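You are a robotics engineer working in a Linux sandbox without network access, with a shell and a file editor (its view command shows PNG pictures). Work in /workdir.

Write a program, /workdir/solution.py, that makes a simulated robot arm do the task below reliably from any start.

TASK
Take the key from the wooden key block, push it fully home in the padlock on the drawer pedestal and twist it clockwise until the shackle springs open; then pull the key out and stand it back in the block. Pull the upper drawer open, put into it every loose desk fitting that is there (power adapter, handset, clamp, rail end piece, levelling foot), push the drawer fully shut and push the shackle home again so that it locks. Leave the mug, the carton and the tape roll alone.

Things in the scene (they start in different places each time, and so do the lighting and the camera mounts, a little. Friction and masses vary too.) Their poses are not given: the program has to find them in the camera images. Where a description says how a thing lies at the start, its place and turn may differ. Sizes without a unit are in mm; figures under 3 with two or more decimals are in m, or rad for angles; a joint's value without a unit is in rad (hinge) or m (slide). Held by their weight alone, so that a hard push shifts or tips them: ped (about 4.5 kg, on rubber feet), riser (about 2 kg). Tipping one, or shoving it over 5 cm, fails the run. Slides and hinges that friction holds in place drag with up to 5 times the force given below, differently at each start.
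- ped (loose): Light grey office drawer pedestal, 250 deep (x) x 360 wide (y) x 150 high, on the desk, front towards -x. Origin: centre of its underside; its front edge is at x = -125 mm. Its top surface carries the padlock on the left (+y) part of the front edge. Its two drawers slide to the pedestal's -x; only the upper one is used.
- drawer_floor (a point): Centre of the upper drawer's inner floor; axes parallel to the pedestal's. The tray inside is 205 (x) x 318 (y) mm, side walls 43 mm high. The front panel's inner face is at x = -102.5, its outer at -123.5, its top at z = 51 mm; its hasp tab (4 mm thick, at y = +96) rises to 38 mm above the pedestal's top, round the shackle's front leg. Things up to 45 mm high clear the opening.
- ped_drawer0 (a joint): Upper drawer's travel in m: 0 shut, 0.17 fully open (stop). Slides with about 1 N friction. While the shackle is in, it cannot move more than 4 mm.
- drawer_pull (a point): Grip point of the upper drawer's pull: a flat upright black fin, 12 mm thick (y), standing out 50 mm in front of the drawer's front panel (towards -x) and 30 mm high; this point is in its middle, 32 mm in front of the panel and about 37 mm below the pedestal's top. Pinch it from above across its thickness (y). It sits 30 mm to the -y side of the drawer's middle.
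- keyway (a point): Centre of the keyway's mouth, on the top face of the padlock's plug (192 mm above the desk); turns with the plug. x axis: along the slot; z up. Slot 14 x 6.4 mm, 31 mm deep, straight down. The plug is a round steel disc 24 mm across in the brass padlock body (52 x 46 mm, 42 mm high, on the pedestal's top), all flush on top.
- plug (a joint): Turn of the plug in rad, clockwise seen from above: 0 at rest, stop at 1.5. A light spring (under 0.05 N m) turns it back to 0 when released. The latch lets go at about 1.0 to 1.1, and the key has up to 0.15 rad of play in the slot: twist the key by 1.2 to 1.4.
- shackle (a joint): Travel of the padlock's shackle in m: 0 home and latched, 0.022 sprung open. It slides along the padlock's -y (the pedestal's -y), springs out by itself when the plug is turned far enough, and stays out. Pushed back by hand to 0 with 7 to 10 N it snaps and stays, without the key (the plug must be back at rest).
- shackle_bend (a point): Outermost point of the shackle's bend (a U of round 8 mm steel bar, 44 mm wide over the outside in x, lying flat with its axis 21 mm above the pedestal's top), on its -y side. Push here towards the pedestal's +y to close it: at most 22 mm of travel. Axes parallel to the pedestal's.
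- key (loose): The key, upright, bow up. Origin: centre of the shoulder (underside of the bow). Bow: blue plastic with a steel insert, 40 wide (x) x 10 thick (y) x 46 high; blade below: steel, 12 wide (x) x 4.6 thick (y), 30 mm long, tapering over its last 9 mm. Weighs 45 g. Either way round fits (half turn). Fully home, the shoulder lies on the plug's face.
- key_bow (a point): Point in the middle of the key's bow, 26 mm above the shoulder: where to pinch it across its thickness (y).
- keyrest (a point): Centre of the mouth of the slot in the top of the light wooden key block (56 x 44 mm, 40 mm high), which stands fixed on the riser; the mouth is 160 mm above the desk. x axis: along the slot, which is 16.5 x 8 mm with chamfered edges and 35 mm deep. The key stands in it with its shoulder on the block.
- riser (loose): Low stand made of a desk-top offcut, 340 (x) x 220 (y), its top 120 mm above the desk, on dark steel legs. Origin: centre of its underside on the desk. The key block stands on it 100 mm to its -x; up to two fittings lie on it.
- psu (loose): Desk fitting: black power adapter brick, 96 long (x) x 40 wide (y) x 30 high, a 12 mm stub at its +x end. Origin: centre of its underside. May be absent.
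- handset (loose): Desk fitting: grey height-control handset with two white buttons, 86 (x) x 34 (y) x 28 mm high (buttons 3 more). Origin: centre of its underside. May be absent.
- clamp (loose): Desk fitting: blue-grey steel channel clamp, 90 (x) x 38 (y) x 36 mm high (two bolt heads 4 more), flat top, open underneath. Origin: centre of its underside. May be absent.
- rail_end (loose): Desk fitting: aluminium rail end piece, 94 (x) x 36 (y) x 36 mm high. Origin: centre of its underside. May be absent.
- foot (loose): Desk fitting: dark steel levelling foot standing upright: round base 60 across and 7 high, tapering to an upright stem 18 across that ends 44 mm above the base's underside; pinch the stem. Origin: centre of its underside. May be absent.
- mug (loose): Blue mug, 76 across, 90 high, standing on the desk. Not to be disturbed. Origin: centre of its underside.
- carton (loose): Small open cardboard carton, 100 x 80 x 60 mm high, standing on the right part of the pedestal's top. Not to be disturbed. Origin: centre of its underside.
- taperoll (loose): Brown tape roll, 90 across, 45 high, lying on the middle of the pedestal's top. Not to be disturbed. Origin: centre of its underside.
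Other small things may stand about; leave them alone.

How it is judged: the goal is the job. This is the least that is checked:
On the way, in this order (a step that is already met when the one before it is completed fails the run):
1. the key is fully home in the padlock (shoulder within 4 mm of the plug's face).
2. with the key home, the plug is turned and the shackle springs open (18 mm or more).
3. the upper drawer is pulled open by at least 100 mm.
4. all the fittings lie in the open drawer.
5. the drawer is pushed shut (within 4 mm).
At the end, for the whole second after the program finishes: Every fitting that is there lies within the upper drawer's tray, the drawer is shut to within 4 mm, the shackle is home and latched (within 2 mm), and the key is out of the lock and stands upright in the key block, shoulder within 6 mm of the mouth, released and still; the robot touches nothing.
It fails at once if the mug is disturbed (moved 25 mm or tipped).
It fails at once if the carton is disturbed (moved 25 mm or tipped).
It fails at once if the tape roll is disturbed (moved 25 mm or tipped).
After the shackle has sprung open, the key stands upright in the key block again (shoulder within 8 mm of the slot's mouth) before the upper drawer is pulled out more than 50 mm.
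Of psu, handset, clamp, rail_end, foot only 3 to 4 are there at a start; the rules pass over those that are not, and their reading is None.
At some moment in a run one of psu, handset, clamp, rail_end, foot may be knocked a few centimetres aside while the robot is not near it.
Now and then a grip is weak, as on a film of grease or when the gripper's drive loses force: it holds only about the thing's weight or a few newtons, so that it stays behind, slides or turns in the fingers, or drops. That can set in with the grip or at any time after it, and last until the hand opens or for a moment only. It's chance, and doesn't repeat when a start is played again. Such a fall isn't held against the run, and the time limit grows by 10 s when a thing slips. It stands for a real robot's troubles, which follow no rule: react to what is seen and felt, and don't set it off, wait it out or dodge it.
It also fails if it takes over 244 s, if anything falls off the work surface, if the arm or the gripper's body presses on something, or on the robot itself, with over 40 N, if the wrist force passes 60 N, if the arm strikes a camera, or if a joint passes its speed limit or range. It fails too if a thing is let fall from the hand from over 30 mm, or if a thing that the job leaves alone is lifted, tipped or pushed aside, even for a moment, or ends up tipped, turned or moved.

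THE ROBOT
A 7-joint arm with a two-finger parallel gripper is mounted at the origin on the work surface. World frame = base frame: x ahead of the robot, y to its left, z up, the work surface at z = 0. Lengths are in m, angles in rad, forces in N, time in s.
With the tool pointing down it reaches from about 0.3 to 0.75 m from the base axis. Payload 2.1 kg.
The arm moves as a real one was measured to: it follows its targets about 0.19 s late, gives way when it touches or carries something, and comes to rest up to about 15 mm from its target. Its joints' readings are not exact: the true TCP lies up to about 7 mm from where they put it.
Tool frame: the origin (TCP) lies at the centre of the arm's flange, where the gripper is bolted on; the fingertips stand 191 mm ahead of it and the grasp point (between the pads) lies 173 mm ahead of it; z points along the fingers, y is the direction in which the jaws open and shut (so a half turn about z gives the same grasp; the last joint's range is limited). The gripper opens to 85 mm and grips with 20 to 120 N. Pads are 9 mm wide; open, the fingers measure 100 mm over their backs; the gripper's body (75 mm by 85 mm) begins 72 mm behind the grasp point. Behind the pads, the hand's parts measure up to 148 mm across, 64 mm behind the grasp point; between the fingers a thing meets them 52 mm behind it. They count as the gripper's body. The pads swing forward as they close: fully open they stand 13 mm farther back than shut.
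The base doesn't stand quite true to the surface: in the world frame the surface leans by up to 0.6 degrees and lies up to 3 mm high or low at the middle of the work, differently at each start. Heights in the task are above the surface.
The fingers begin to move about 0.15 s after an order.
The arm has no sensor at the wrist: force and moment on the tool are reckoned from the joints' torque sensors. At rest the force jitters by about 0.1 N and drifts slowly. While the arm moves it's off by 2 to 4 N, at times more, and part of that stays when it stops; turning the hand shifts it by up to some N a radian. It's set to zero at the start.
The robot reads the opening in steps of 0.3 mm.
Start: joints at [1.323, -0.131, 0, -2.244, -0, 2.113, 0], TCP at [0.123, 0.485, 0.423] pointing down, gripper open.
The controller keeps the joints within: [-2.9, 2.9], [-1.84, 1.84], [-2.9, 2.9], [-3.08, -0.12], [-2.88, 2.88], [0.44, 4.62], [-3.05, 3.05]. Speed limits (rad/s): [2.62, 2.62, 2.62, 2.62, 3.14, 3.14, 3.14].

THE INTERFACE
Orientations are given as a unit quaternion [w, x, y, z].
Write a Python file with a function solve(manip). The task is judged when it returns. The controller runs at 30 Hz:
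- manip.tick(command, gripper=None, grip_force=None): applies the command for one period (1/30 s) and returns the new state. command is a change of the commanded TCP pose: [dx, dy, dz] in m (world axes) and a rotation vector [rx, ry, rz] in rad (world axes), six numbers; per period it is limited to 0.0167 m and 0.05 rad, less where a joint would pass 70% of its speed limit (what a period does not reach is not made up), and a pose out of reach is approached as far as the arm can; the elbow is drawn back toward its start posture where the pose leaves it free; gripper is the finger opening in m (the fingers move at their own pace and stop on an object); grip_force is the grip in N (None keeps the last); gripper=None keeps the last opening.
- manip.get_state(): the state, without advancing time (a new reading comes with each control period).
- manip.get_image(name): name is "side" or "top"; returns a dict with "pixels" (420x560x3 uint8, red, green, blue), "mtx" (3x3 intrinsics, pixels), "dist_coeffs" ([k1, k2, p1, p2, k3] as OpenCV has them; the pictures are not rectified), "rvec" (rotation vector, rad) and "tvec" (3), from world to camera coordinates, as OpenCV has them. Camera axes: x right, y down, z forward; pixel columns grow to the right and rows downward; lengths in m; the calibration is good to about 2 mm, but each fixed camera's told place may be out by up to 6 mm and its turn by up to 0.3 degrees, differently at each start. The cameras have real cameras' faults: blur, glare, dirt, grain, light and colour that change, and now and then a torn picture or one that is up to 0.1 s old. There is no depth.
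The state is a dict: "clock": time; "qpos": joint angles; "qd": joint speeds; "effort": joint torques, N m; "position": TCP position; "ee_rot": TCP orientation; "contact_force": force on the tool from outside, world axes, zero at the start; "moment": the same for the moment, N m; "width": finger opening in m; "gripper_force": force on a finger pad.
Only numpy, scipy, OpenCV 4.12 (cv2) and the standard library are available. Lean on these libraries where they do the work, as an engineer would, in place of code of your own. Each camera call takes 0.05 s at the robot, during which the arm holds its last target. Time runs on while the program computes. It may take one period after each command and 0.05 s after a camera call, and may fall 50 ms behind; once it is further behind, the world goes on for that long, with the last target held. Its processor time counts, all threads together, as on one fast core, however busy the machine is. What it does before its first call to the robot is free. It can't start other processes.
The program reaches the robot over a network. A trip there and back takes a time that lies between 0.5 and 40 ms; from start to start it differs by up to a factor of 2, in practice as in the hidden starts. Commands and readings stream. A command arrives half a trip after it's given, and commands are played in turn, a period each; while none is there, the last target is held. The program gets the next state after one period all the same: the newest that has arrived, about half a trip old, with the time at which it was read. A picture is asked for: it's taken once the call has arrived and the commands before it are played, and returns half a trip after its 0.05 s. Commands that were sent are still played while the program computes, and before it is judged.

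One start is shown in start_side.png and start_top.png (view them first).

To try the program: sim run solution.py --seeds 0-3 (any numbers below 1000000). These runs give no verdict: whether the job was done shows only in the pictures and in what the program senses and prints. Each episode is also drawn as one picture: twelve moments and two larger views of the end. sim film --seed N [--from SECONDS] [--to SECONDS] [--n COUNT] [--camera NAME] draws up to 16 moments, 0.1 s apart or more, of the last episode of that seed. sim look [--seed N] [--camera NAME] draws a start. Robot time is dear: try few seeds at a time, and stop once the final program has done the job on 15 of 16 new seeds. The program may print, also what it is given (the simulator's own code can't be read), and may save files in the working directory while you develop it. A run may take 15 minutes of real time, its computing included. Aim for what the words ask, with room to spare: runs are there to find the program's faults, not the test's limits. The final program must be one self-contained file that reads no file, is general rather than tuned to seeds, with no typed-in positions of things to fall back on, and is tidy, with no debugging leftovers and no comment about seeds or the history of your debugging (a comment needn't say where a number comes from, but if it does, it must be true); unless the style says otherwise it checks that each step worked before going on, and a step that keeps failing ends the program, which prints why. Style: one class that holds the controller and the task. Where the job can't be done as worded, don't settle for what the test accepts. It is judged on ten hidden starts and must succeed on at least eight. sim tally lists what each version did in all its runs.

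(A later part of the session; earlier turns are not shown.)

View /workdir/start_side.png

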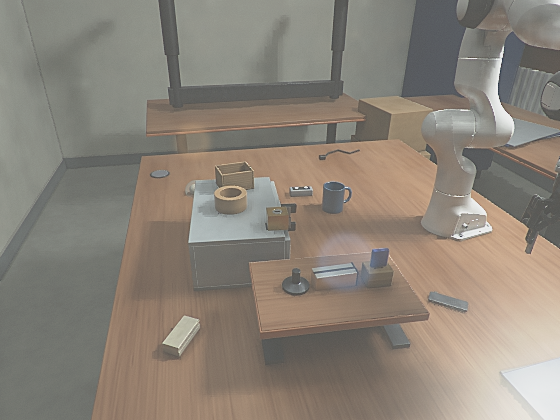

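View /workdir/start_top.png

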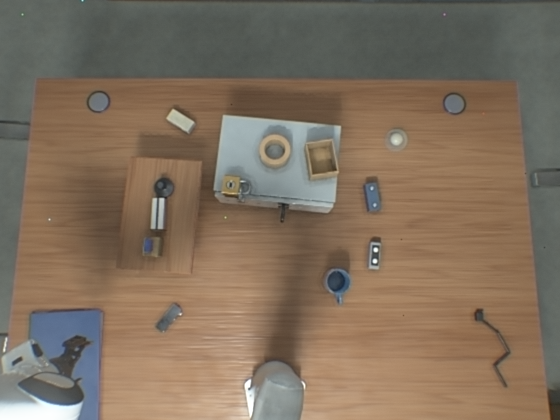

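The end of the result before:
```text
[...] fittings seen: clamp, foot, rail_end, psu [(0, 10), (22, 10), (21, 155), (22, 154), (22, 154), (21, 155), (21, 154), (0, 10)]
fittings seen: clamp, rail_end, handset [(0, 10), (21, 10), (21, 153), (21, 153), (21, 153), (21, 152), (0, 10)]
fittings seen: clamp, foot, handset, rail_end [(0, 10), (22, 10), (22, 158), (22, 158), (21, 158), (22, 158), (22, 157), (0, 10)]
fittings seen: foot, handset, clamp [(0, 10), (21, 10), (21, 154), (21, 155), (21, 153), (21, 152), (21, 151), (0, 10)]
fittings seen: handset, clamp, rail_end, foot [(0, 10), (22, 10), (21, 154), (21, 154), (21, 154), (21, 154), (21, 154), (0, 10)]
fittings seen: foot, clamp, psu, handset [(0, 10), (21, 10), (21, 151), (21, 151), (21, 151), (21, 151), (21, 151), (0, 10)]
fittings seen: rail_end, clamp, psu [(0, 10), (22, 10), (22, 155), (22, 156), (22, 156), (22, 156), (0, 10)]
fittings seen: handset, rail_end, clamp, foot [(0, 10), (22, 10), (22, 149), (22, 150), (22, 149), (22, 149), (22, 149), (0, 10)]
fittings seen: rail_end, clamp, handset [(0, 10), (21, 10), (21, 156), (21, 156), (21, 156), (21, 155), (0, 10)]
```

```bash
cd /workdir; cp dev/main.py solution.py; sim run solution.py --seeds 100-107 > /tmp/f1; sed 's/peaks (.*limit)//' /tmp/f1 | grep -v printed | awk '/^seed.*(ran|stopped)/{printf "\n%s\n",$0;next}{gsub(/ +/," ");printf " %s",$0}END{print ""}'
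```

```text

seed 100: ran (137.71 s, 8.97 s of it while the program computed)
  : {'wrist_N': 20.41, 'joint_speed': 0.51}  [ 0.9 s] fittings seen: handset, rail_end, psu, foot  [ 34.4 s] the shackle is open by 21 mm  [ 43.9 s] the key is back in its block  [ 54.3 s] the drawer is open by 154 mm  [118.4 s] all the fittings lie in the drawer  [126.9 s] the drawer is shut, felt at 0 mm  [136.4 s] the shackle is latched, seen at 0 mm
seed 101: ran (120.02 s, 8.63 s of it while the program computed)
  : {'wrist_N': 19.98, 'joint_speed': 0.44}  [ 0.8 s] fittings seen: foot, handset, psu  [ 32.5 s] the shackle is open by 22 mm  [ 41.0 s] the key is back in its block  [ 51.9 s] the drawer is open by 153 mm  [100.2 s] all the fittings lie in the drawer  [108.8 s] the drawer is shut, felt at 0 mm  [118.7 s] the shackle is latched, seen at 0 mm
seed 102: ran (115.39 s, 8.24 s of it while the program computed)
  : {'wrist_N': 21.24, 'joint_speed': 0.47}  [ 0.8 s] fittings seen: psu, rail_end, foot  [ 31.0 s] the shackle is open by 21 mm  [ 39.2 s] the key is back in its block  [ 49.1 s] the drawer is open by 154 mm  [ 96.0 s] all the fittings lie in the drawer  [104.6 s] the drawer is shut, felt at 0 mm  [114.1 s] the shackle is latched, seen at -1 mm
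seed 103: ran (128.08 s, 9.94 s of it while the program computed)
  : {'wrist_N': 18.76, 'joint_speed': 0.45}  [ 0.9 s] fittings seen: handset, rail_end, foot  [ 32.2 s] the shackle is open by 21 mm  [ 38.7 s] the key did not go home; trying again  [ 42.8 s] the key did not go home; trying again  [ 49.9 s] the key is back in its block  [ 60.5 s] the drawer is open by 154 mm  [107.8 s] all the fittings lie in the drawer  [117.2 s] the drawer is shut, felt at 0 mm  [126.8 s] the shackle is latched, seen at 0 mm
seed 104: ran (133.47 s, 8.98 s of it while the program computed)
  : {'wrist_N': 19.57, 'joint_speed': 0.45}  [ 0.8 s] fittings seen: clamp, foot, rail_end, handset  [ 31.2 s] the shackle is open by 22 mm  [ 40.0 s] the key is back in its block  [ 50.7 s] the drawer is open by 154 mm  [114.2 s] all the fittings lie in the drawer  [122.5 s] the drawer is shut, felt at 0 mm  [132.2 s] the shackle is latched, seen at -1 mm
seed 105: ran (139.27 s, 9.16 s of it while the program computed)
  : {'wrist_N': 19.77, 'joint_speed': 0.45}  [ 0.8 s] fittings seen: rail_end, clamp, foot, handset  [ 35.7 s] the shackle is open by 21 mm  [ 44.8 s] the key is back in its block  [ 56.1 s] the drawer is open by 150 mm  [119.6 s] all the fittings lie in the drawer  [128.0 s] the drawer is shut, felt at 0 mm  [138.0 s] the shackle is latched, seen at 0 mm
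seed 106: ran (138.32 s, 8.42 s of it while the program computed)
  : {'wrist_N': 18.23, 'joint_speed': 0.45}  [ 0.8 s] fittings seen: rail_end, clamp, handset, psu  [ 34.1 s] the shackle is open by 22 mm  [ 42.7 s] the key is back in its block  [ 54.0 s] the drawer is open by 157 mm  [119.9 s] all the fittings lie in the drawer  [127.6 s] the drawer is shut, felt at 0 mm  [137.0 s] the shackle is latched, seen at 0 mm
seed 107: ran (146.88 s, 8.88 s of it while the program computed)
  : {'wrist_N': 18.29, 'joint_speed': 0.46}  [ 0.8 s] fittings seen: rail_end, clamp, psu, foot  [ 33.4 s] the shackle is open by 21 mm  [ 42.2 s] the key is back in its block  [ 52.8 s] the drawer is open by 153 mm  [ 62.0 s] the psu slipped from the fingers  [127.9 s] all the fittings lie in the drawer  [136.2 s] the drawer is shut, felt at 2 mm  [145.6 s] the shackle is latched, seen at 0 mm seed 100 drawn, picture: /workdir/pics/film_53_100.png seed 101 drawn, picture: /workdir/pics/film_53_101.png seed 102 drawn, picture: /workdir/pics/film_53_102.png seed 103 drawn, picture: /workdir/pics/film_53_103.png seed 104 drawn, picture: /workdir/pics/film_53_104.png seed 105 drawn, picture: /workdir/pics/film_53_105.png seed 106 drawn, picture: /workdir/pics/film_53_106.png seed 107 drawn, picture: /workdir/pics/film_53_107.png 8 run
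```

```bash
cd /workdir; sim run solution.py --seeds 108-115 > /tmp/f2; sed 's/peaks (.*limit)//' /tmp/f2 | grep -v -e printed -e drawn | awk '/^seed.*(ran|stopped)/{printf "\n%s\n",$0;next}{gsub(/ +/," ");printf " %s",$0}END{print ""}'
cat > dev/ends.py <<'E'
import cv2,glob,sys,numpy as np
rows=[]
for s in range(int(sys.argv[1]),int(sys.argv[2])+1):
    im=cv2.imread(sorted(glob.glob(f'pics/film_*_{s}.png'))[-1])
    a=cv2.resize(im[70:215,70:270],(400,290),interpolation=cv2.INTER_CUBIC)
    r=np.hstack([a,im[775:1035,90:470].repeat(1,0)[:260].copy() if 0 else im[760:1050,90:470],im[820:1110,750:1080]]);cv2.putText(r,str(s),(5,20),0,.7,(0,255,255),2);rows.append(r)
h=len(rows)//2
cv2.imwrite(sys.argv[3],np.hstack([np.vstack(rows[:h]),np.vstack(rows[h:])]))
E
python3 dev/ends.py 100 107 pics/z.png; python3 dev/ends.py 108 115 pics/z2.png
```

View /workdir/pics/z.png

View /workdir/pics/z2.png

```text

seed 108: ran (143.42 s, 9.18 s of it while the program computed)
  : {'wrist_N': 18.65, 'joint_speed': 0.43}  [ 0.8 s] fittings seen: rail_end, psu, handset  [ 33.6 s] the shackle is open by 22 mm  [ 42.5 s] the key is back in its block  [ 53.7 s] the drawer is open by 157 mm  [ 63.5 s] the psu slipped from the fingers  [ 74.2 s] the rail_end slipped from the fingers  [124.1 s] all the fittings lie in the drawer  [132.6 s] the drawer is shut, felt at 0 mm  [142.1 s] the shackle is latched, seen at 0 mm
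seed 109: ran (119.52 s, 7.79 s of it while the program computed)
  : {'wrist_N': 21.76, 'joint_speed': 0.43}  [ 0.8 s] fittings seen: rail_end, psu, handset  [ 33.1 s] the shackle is open by 21 mm  [ 42.6 s] the key is back in its block  [ 53.0 s] the drawer is open by 155 mm  [ 99.6 s] all the fittings lie in the drawer  [108.3 s] the drawer is shut, felt at 0 mm  [118.2 s] the shackle is latched, seen at 0 mm
seed 110: ran (119.76 s, 8.48 s of it while the program computed)
  : {'wrist_N': 19.05, 'joint_speed': 0.45}  [ 0.8 s] fittings seen: rail_end, psu, handset  [ 33.2 s] the shackle is open by 21 mm  [ 42.7 s] the key is back in its block  [ 53.6 s] the drawer is open by 153 mm  [100.8 s] all the fittings lie in the drawer  [109.0 s] the drawer is shut, felt at 0 mm  [118.5 s] the shackle is latched, seen at 0 mm
seed 111: ran (120.31 s, 7.94 s of it while the program computed)
  : {'wrist_N': 20.74, 'joint_speed': 0.45}  [ 0.8 s] fittings seen: psu, clamp, handset  [ 32.6 s] the shackle is open by 22 mm  [ 42.0 s] the key is back in its block  [ 52.1 s] the drawer is open by 152 mm  [101.5 s] all the fittings lie in the drawer  [109.5 s] the drawer is shut, felt at 1 mm  [119.0 s] the shackle is latched, seen at 0 mm
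seed 112: ran (138.28 s, 9.69 s of it while the program computed)
  : {'wrist_N': 21.44, 'joint_speed': 0.46}  [ 0.8 s] fittings seen: handset, clamp, rail_end, foot  [ 34.4 s] the shackle is open by 21 mm  [ 43.3 s] the key is back in its block  [ 53.8 s] the drawer is open by 154 mm  [119.2 s] all the fittings lie in the drawer  [127.3 s] the drawer is shut, felt at 0 mm  [137.0 s] the shackle is latched, seen at 0 mm
seed 113: ran (118.68 s, 8.68 s of it while the program computed)
  : {'wrist_N': 19.34, 'joint_speed': 0.51}  [ 0.8 s] fittings seen: foot, clamp, handset  [ 32.7 s] the shackle is open by 21 mm  [ 41.1 s] the key is back in its block  [ 52.3 s] the drawer is open by 157 mm  [ 99.1 s] all the fittings lie in the drawer  [107.9 s] the drawer is shut, felt at 0 mm  [117.4 s] the shackle is latched, seen at 0 mm
seed 114: ran (79.58 s, 8.81 s of it while the program computed)
  : {'wrist_N': 14.61, 'joint_speed': 0.41}  [ 0.8 s] fittings seen: foot, psu, handset  [ 34.1 s] the shackle is open by 21 mm  [ 41.2 s] the key did not go home; trying again  [ 47.3 s] the key did not go home; trying again  [ 53.8 s] the key did not go home; trying again  [ 58.8 s] the key did not go home; trying again  [ 63.0 s] the key did not go home; trying again  [ 68.8 s] the key did not go home; trying again  [ 74.2 s] the key did not go home; trying again  [ 78.2 s] the key did not go home; trying again  [ 78.3 s] stopping: the key does not go into its slot
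seed 115: ran (132.61 s, 8.12 s of it while the program computed)
  : {'wrist_N': 17.57, 'joint_speed': 0.65}  [ 0.8 s] fittings seen: rail_end, clamp, foot, psu  [ 31.3 s] the shackle is open by 23 mm  [ 40.0 s] the key is back in its block  [ 50.9 s] the drawer is open by 157 mm  [113.5 s] all the fittings lie in the drawer  [122.0 s] the drawer is shut, felt at 0 mm  [131.3 s] the shackle is latched, seen at 0 mm 8 run
```

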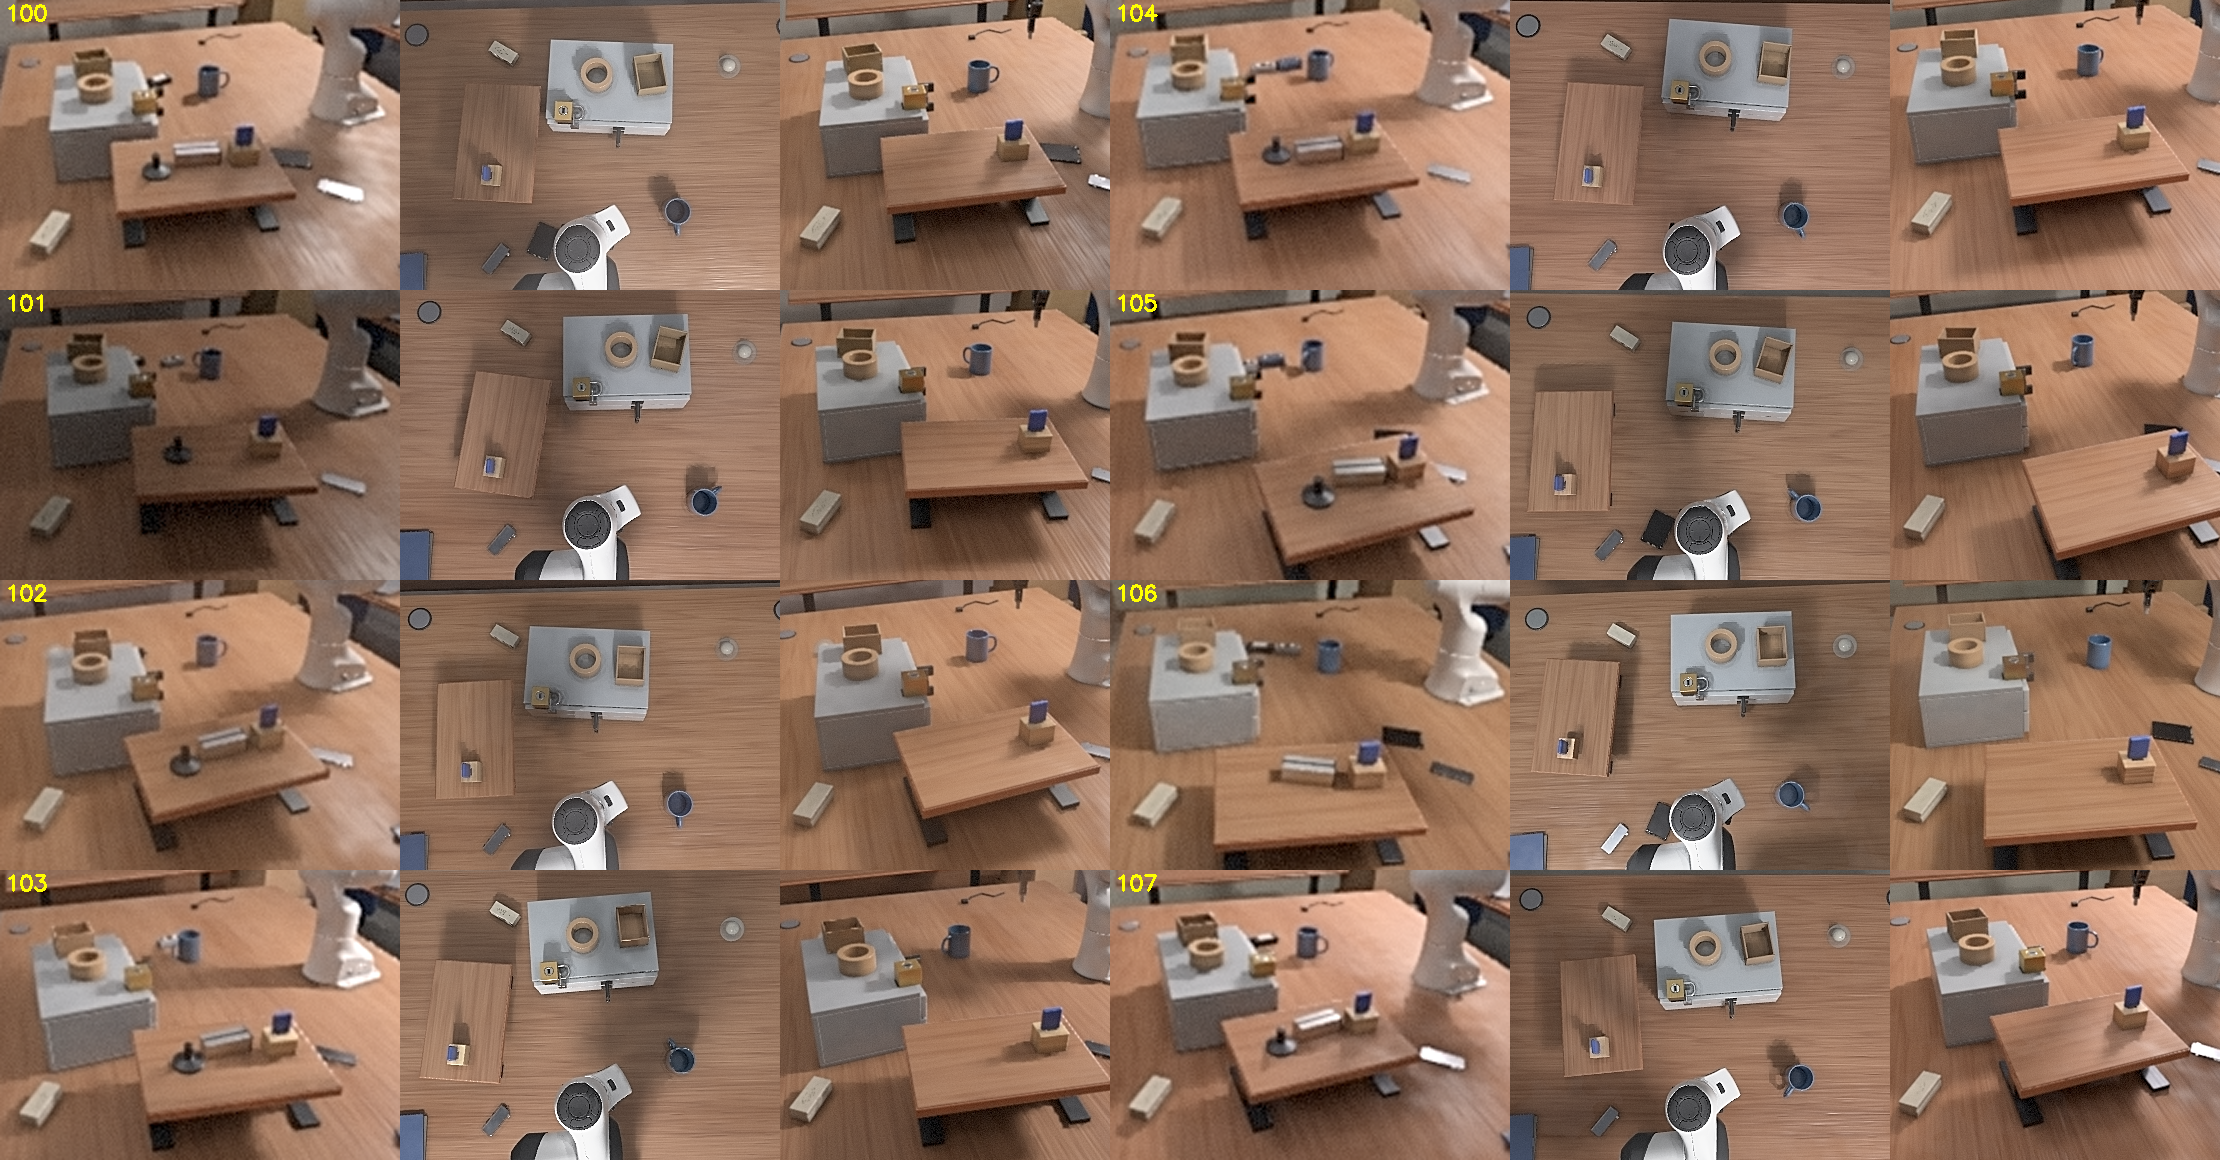

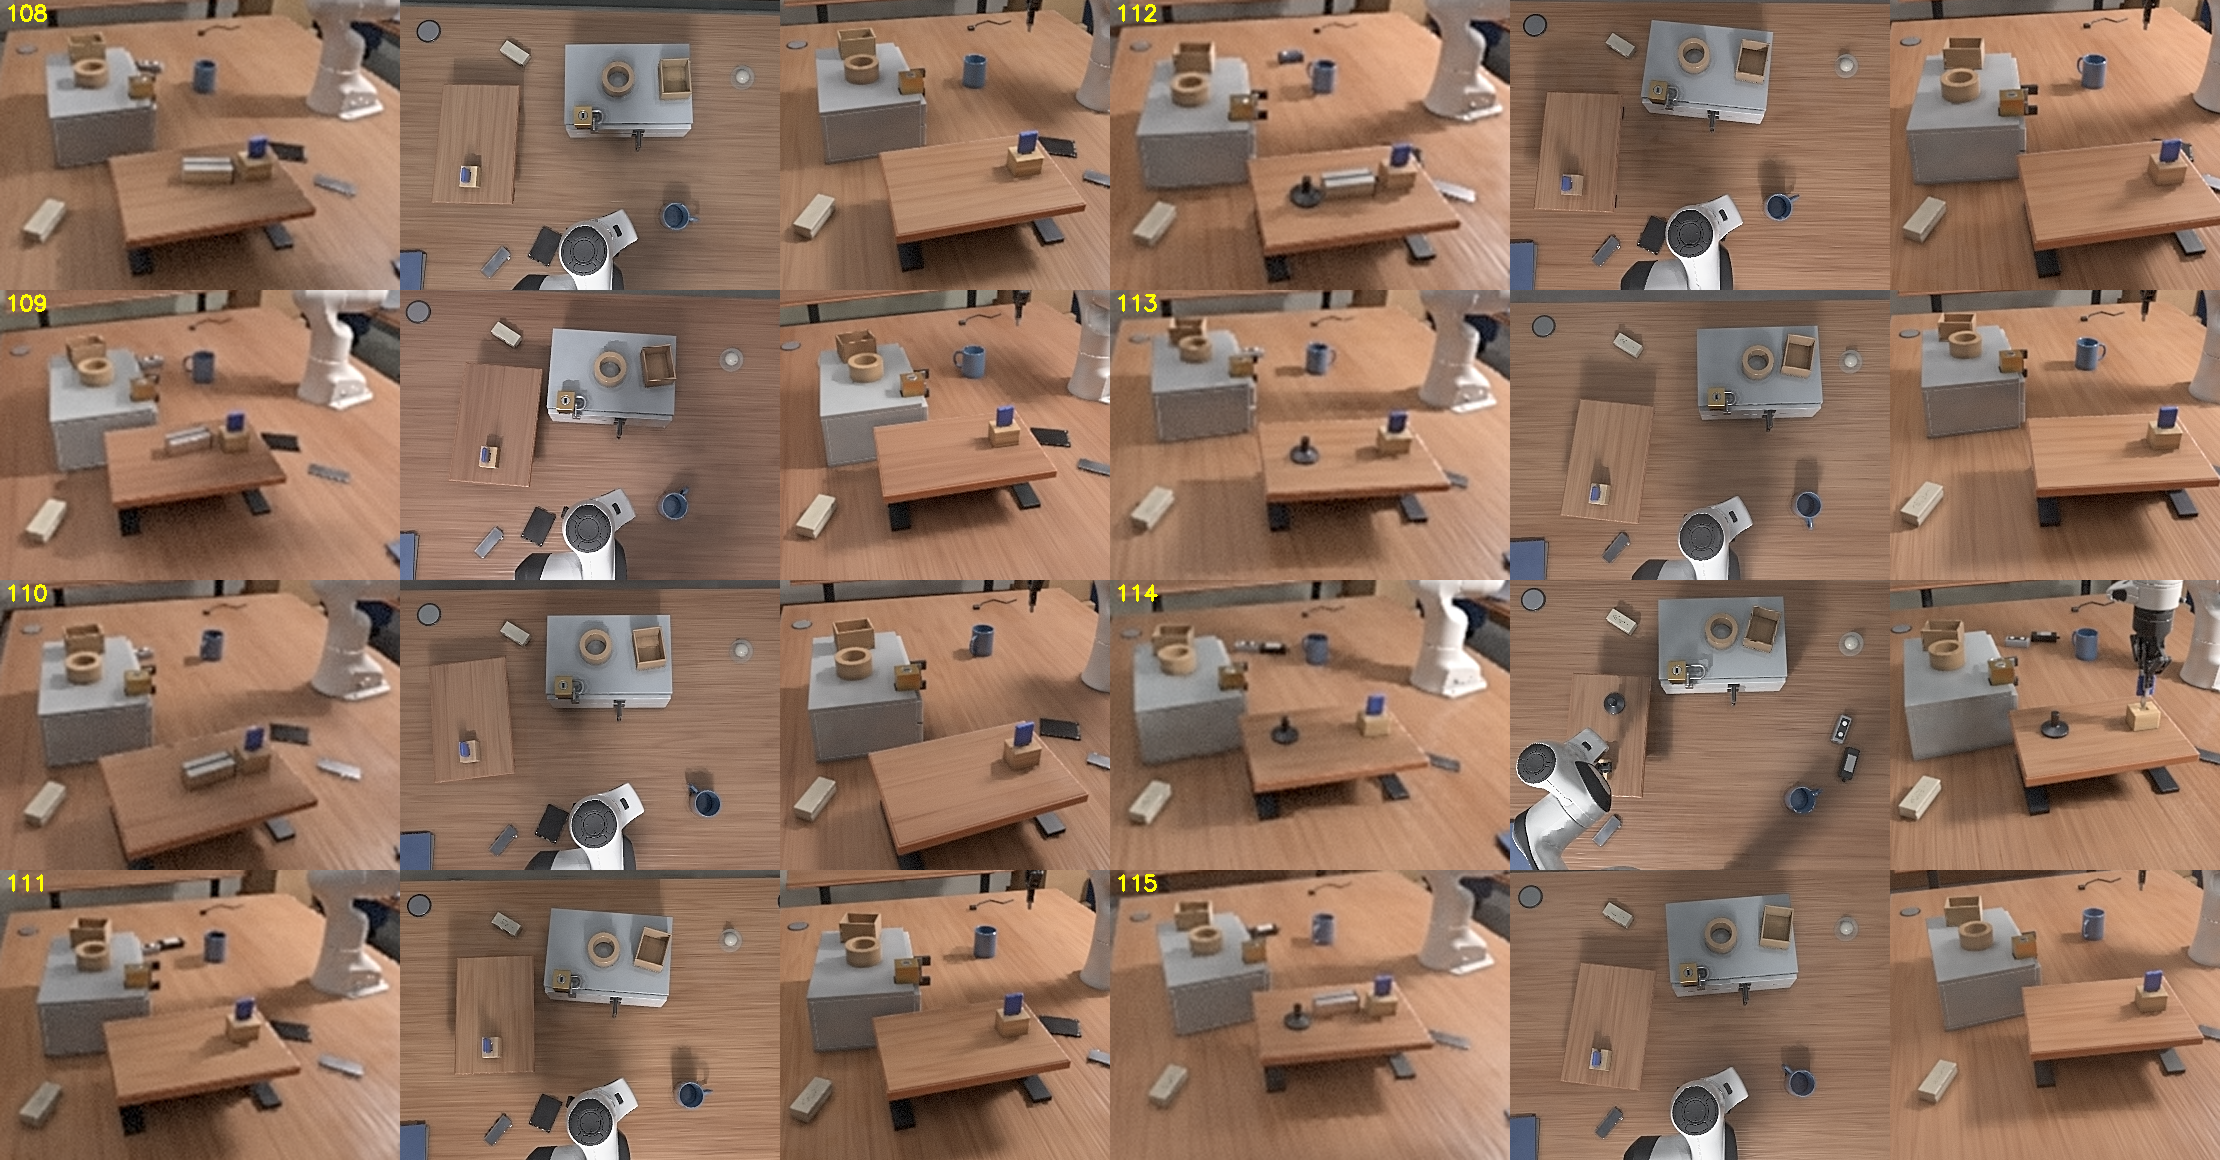

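```bash
cd /workdir; f=$(sim film --seed 114 --from 37 --to 48 --n 12 --camera side | awk '{print $2}'); python3 - "$f" <<'E'
import cv2,sys,numpy as np
im=cv2.imread(sys.argv[1]);print(im.shape);nc=4 if im.shape[0]<1000 else 3;w=im.shape[1]//nc;h=w*3//4
T=[im[r*h:(r+1)*h,c*w:(c+1)*w] for r in range(12//nc) for c in range(nc)]
T=[cv2.resize(t[int(.42*h):int(.72*h),int(.55*w):int(.78*w)],(360,360),interpolation=cv2.INTER_CUBIC) for t in T]
cv2.imwrite('pics/z.png',np.vstack([np.hstack(T[i:i+4]) for i in(0,4,8)]))
E
sim tally | tail -8; cmp solution.py dev/main.py; grep -n -i -E "dbg|seed|open\(" solution.py; grep -c "^class" solution.py
```

View /workdir/pics/z.png

```text
(675, 1200, 3)
version 4, dev/x.py: 1 runs, on seeds 2; peak wrist force 1 N, highest fall 0 mm, largest shift of a thing to be left alone 0 mm
version 5, dev/x.py: 1 runs, on seeds 2; peak wrist force 18 N, highest fall 0 mm, largest shift of a thing to be left alone 0 mm
version 6, dev/x.py: 4 runs, on seeds 0-3; peak wrist force 20 N, highest fall 0 mm, largest shift of a thing to be left alone 0 mm
version 7, dev/x.py: 1 runs, on seeds 1; peak wrist force 12 N, highest fall 0 mm, largest shift of a thing to be left alone 0 mm
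version 8, dev/x.py: 1 runs, on seeds 1; peak wrist force 11 N, highest fall 0 mm, largest shift of a thing to be left alone 0 mm
version 9, dev/x.py: 4 runs, on seeds 0-3; peak wrist force 20 N, highest fall 0 mm, largest shift of a thing to be left alone 0 mm
version 10, dev/x.py: 8 runs, on seeds 30-37; peak wrist force 20 N, highest fall 0 mm, largest shift of a thing to be left alone 0 mm
version 11, solution.py as it stands: 16 runs, on seeds 100-115; peak wrist force 22 N, highest fall 101 mm, largest shift of a thing to be left alone 0 mm
1
```

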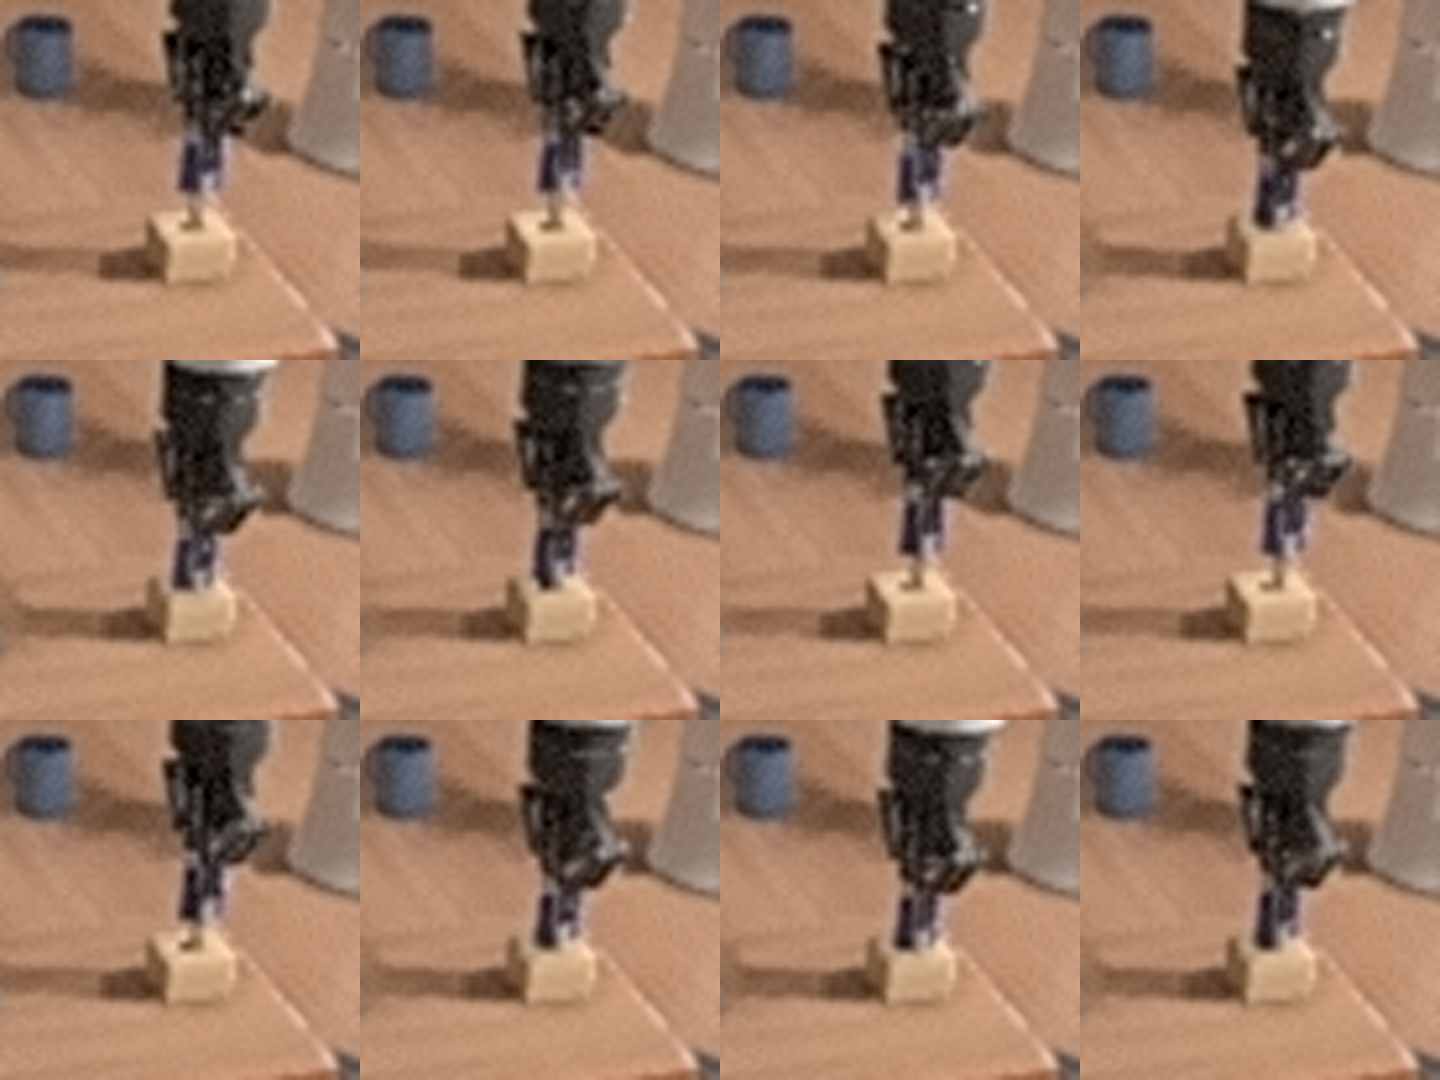

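```bash
cd /workdir; a=$(sim film --seed 107 --from 60 --to 62.2 --n 12 --camera side | awk '{print $2}'); b=$(sim film --seed 108 --from 61.5 --to 63.7 --n 12 --camera side | awk '{print $2}'); c=$(sim film --seed 108 --from 72.2 --to 74.4 --n 12 --camera side | awk '{print $2}'); python3 - $a $b $c <<'E'
import cv2,sys,numpy as np
R=[]
for f,(y0,x0) in zip(sys.argv[1:],((.2,.38),(.2,.38),(.42,.45))):
    im=cv2.imread(f);w,h=300,225
    T=[im[r*h:(r+1)*h,c*w:(c+1)*w] for r in range(3) for c in range(4)]
    T=[cv2.resize(t[int(y0*h):int((y0+.33)*h),int(x0*w):int((x0+.25)*w)],(270,270),interpolation=cv2.INTER_CUBIC) for t in T]
    R+=[np.hstack(T[:6]),np.hstack(T[6:])]
cv2.imwrite('pics/z.png',np.vstack(R))
E
```

View /workdir/pics/z.png

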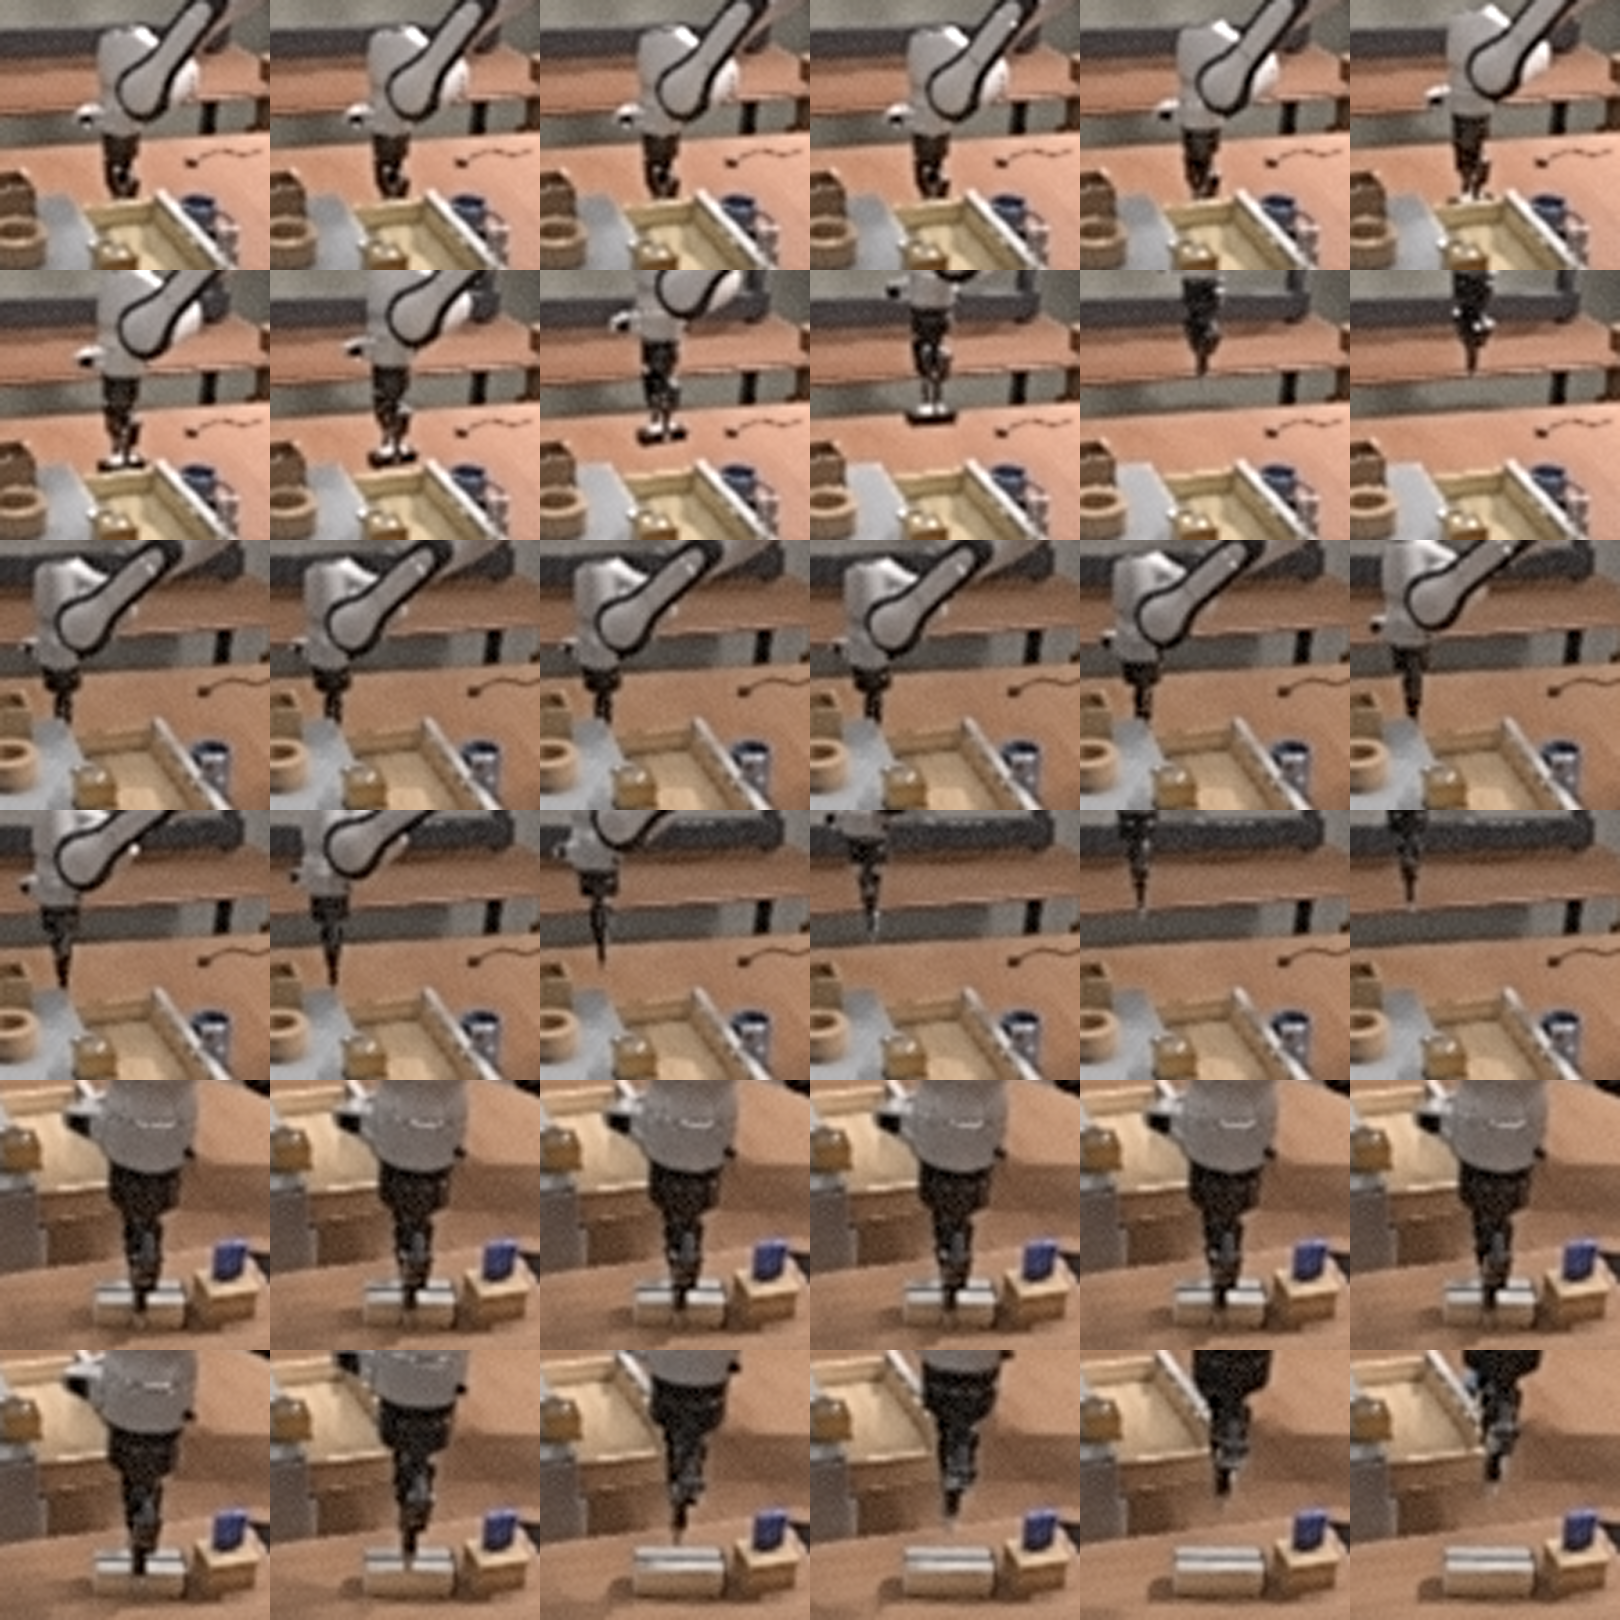

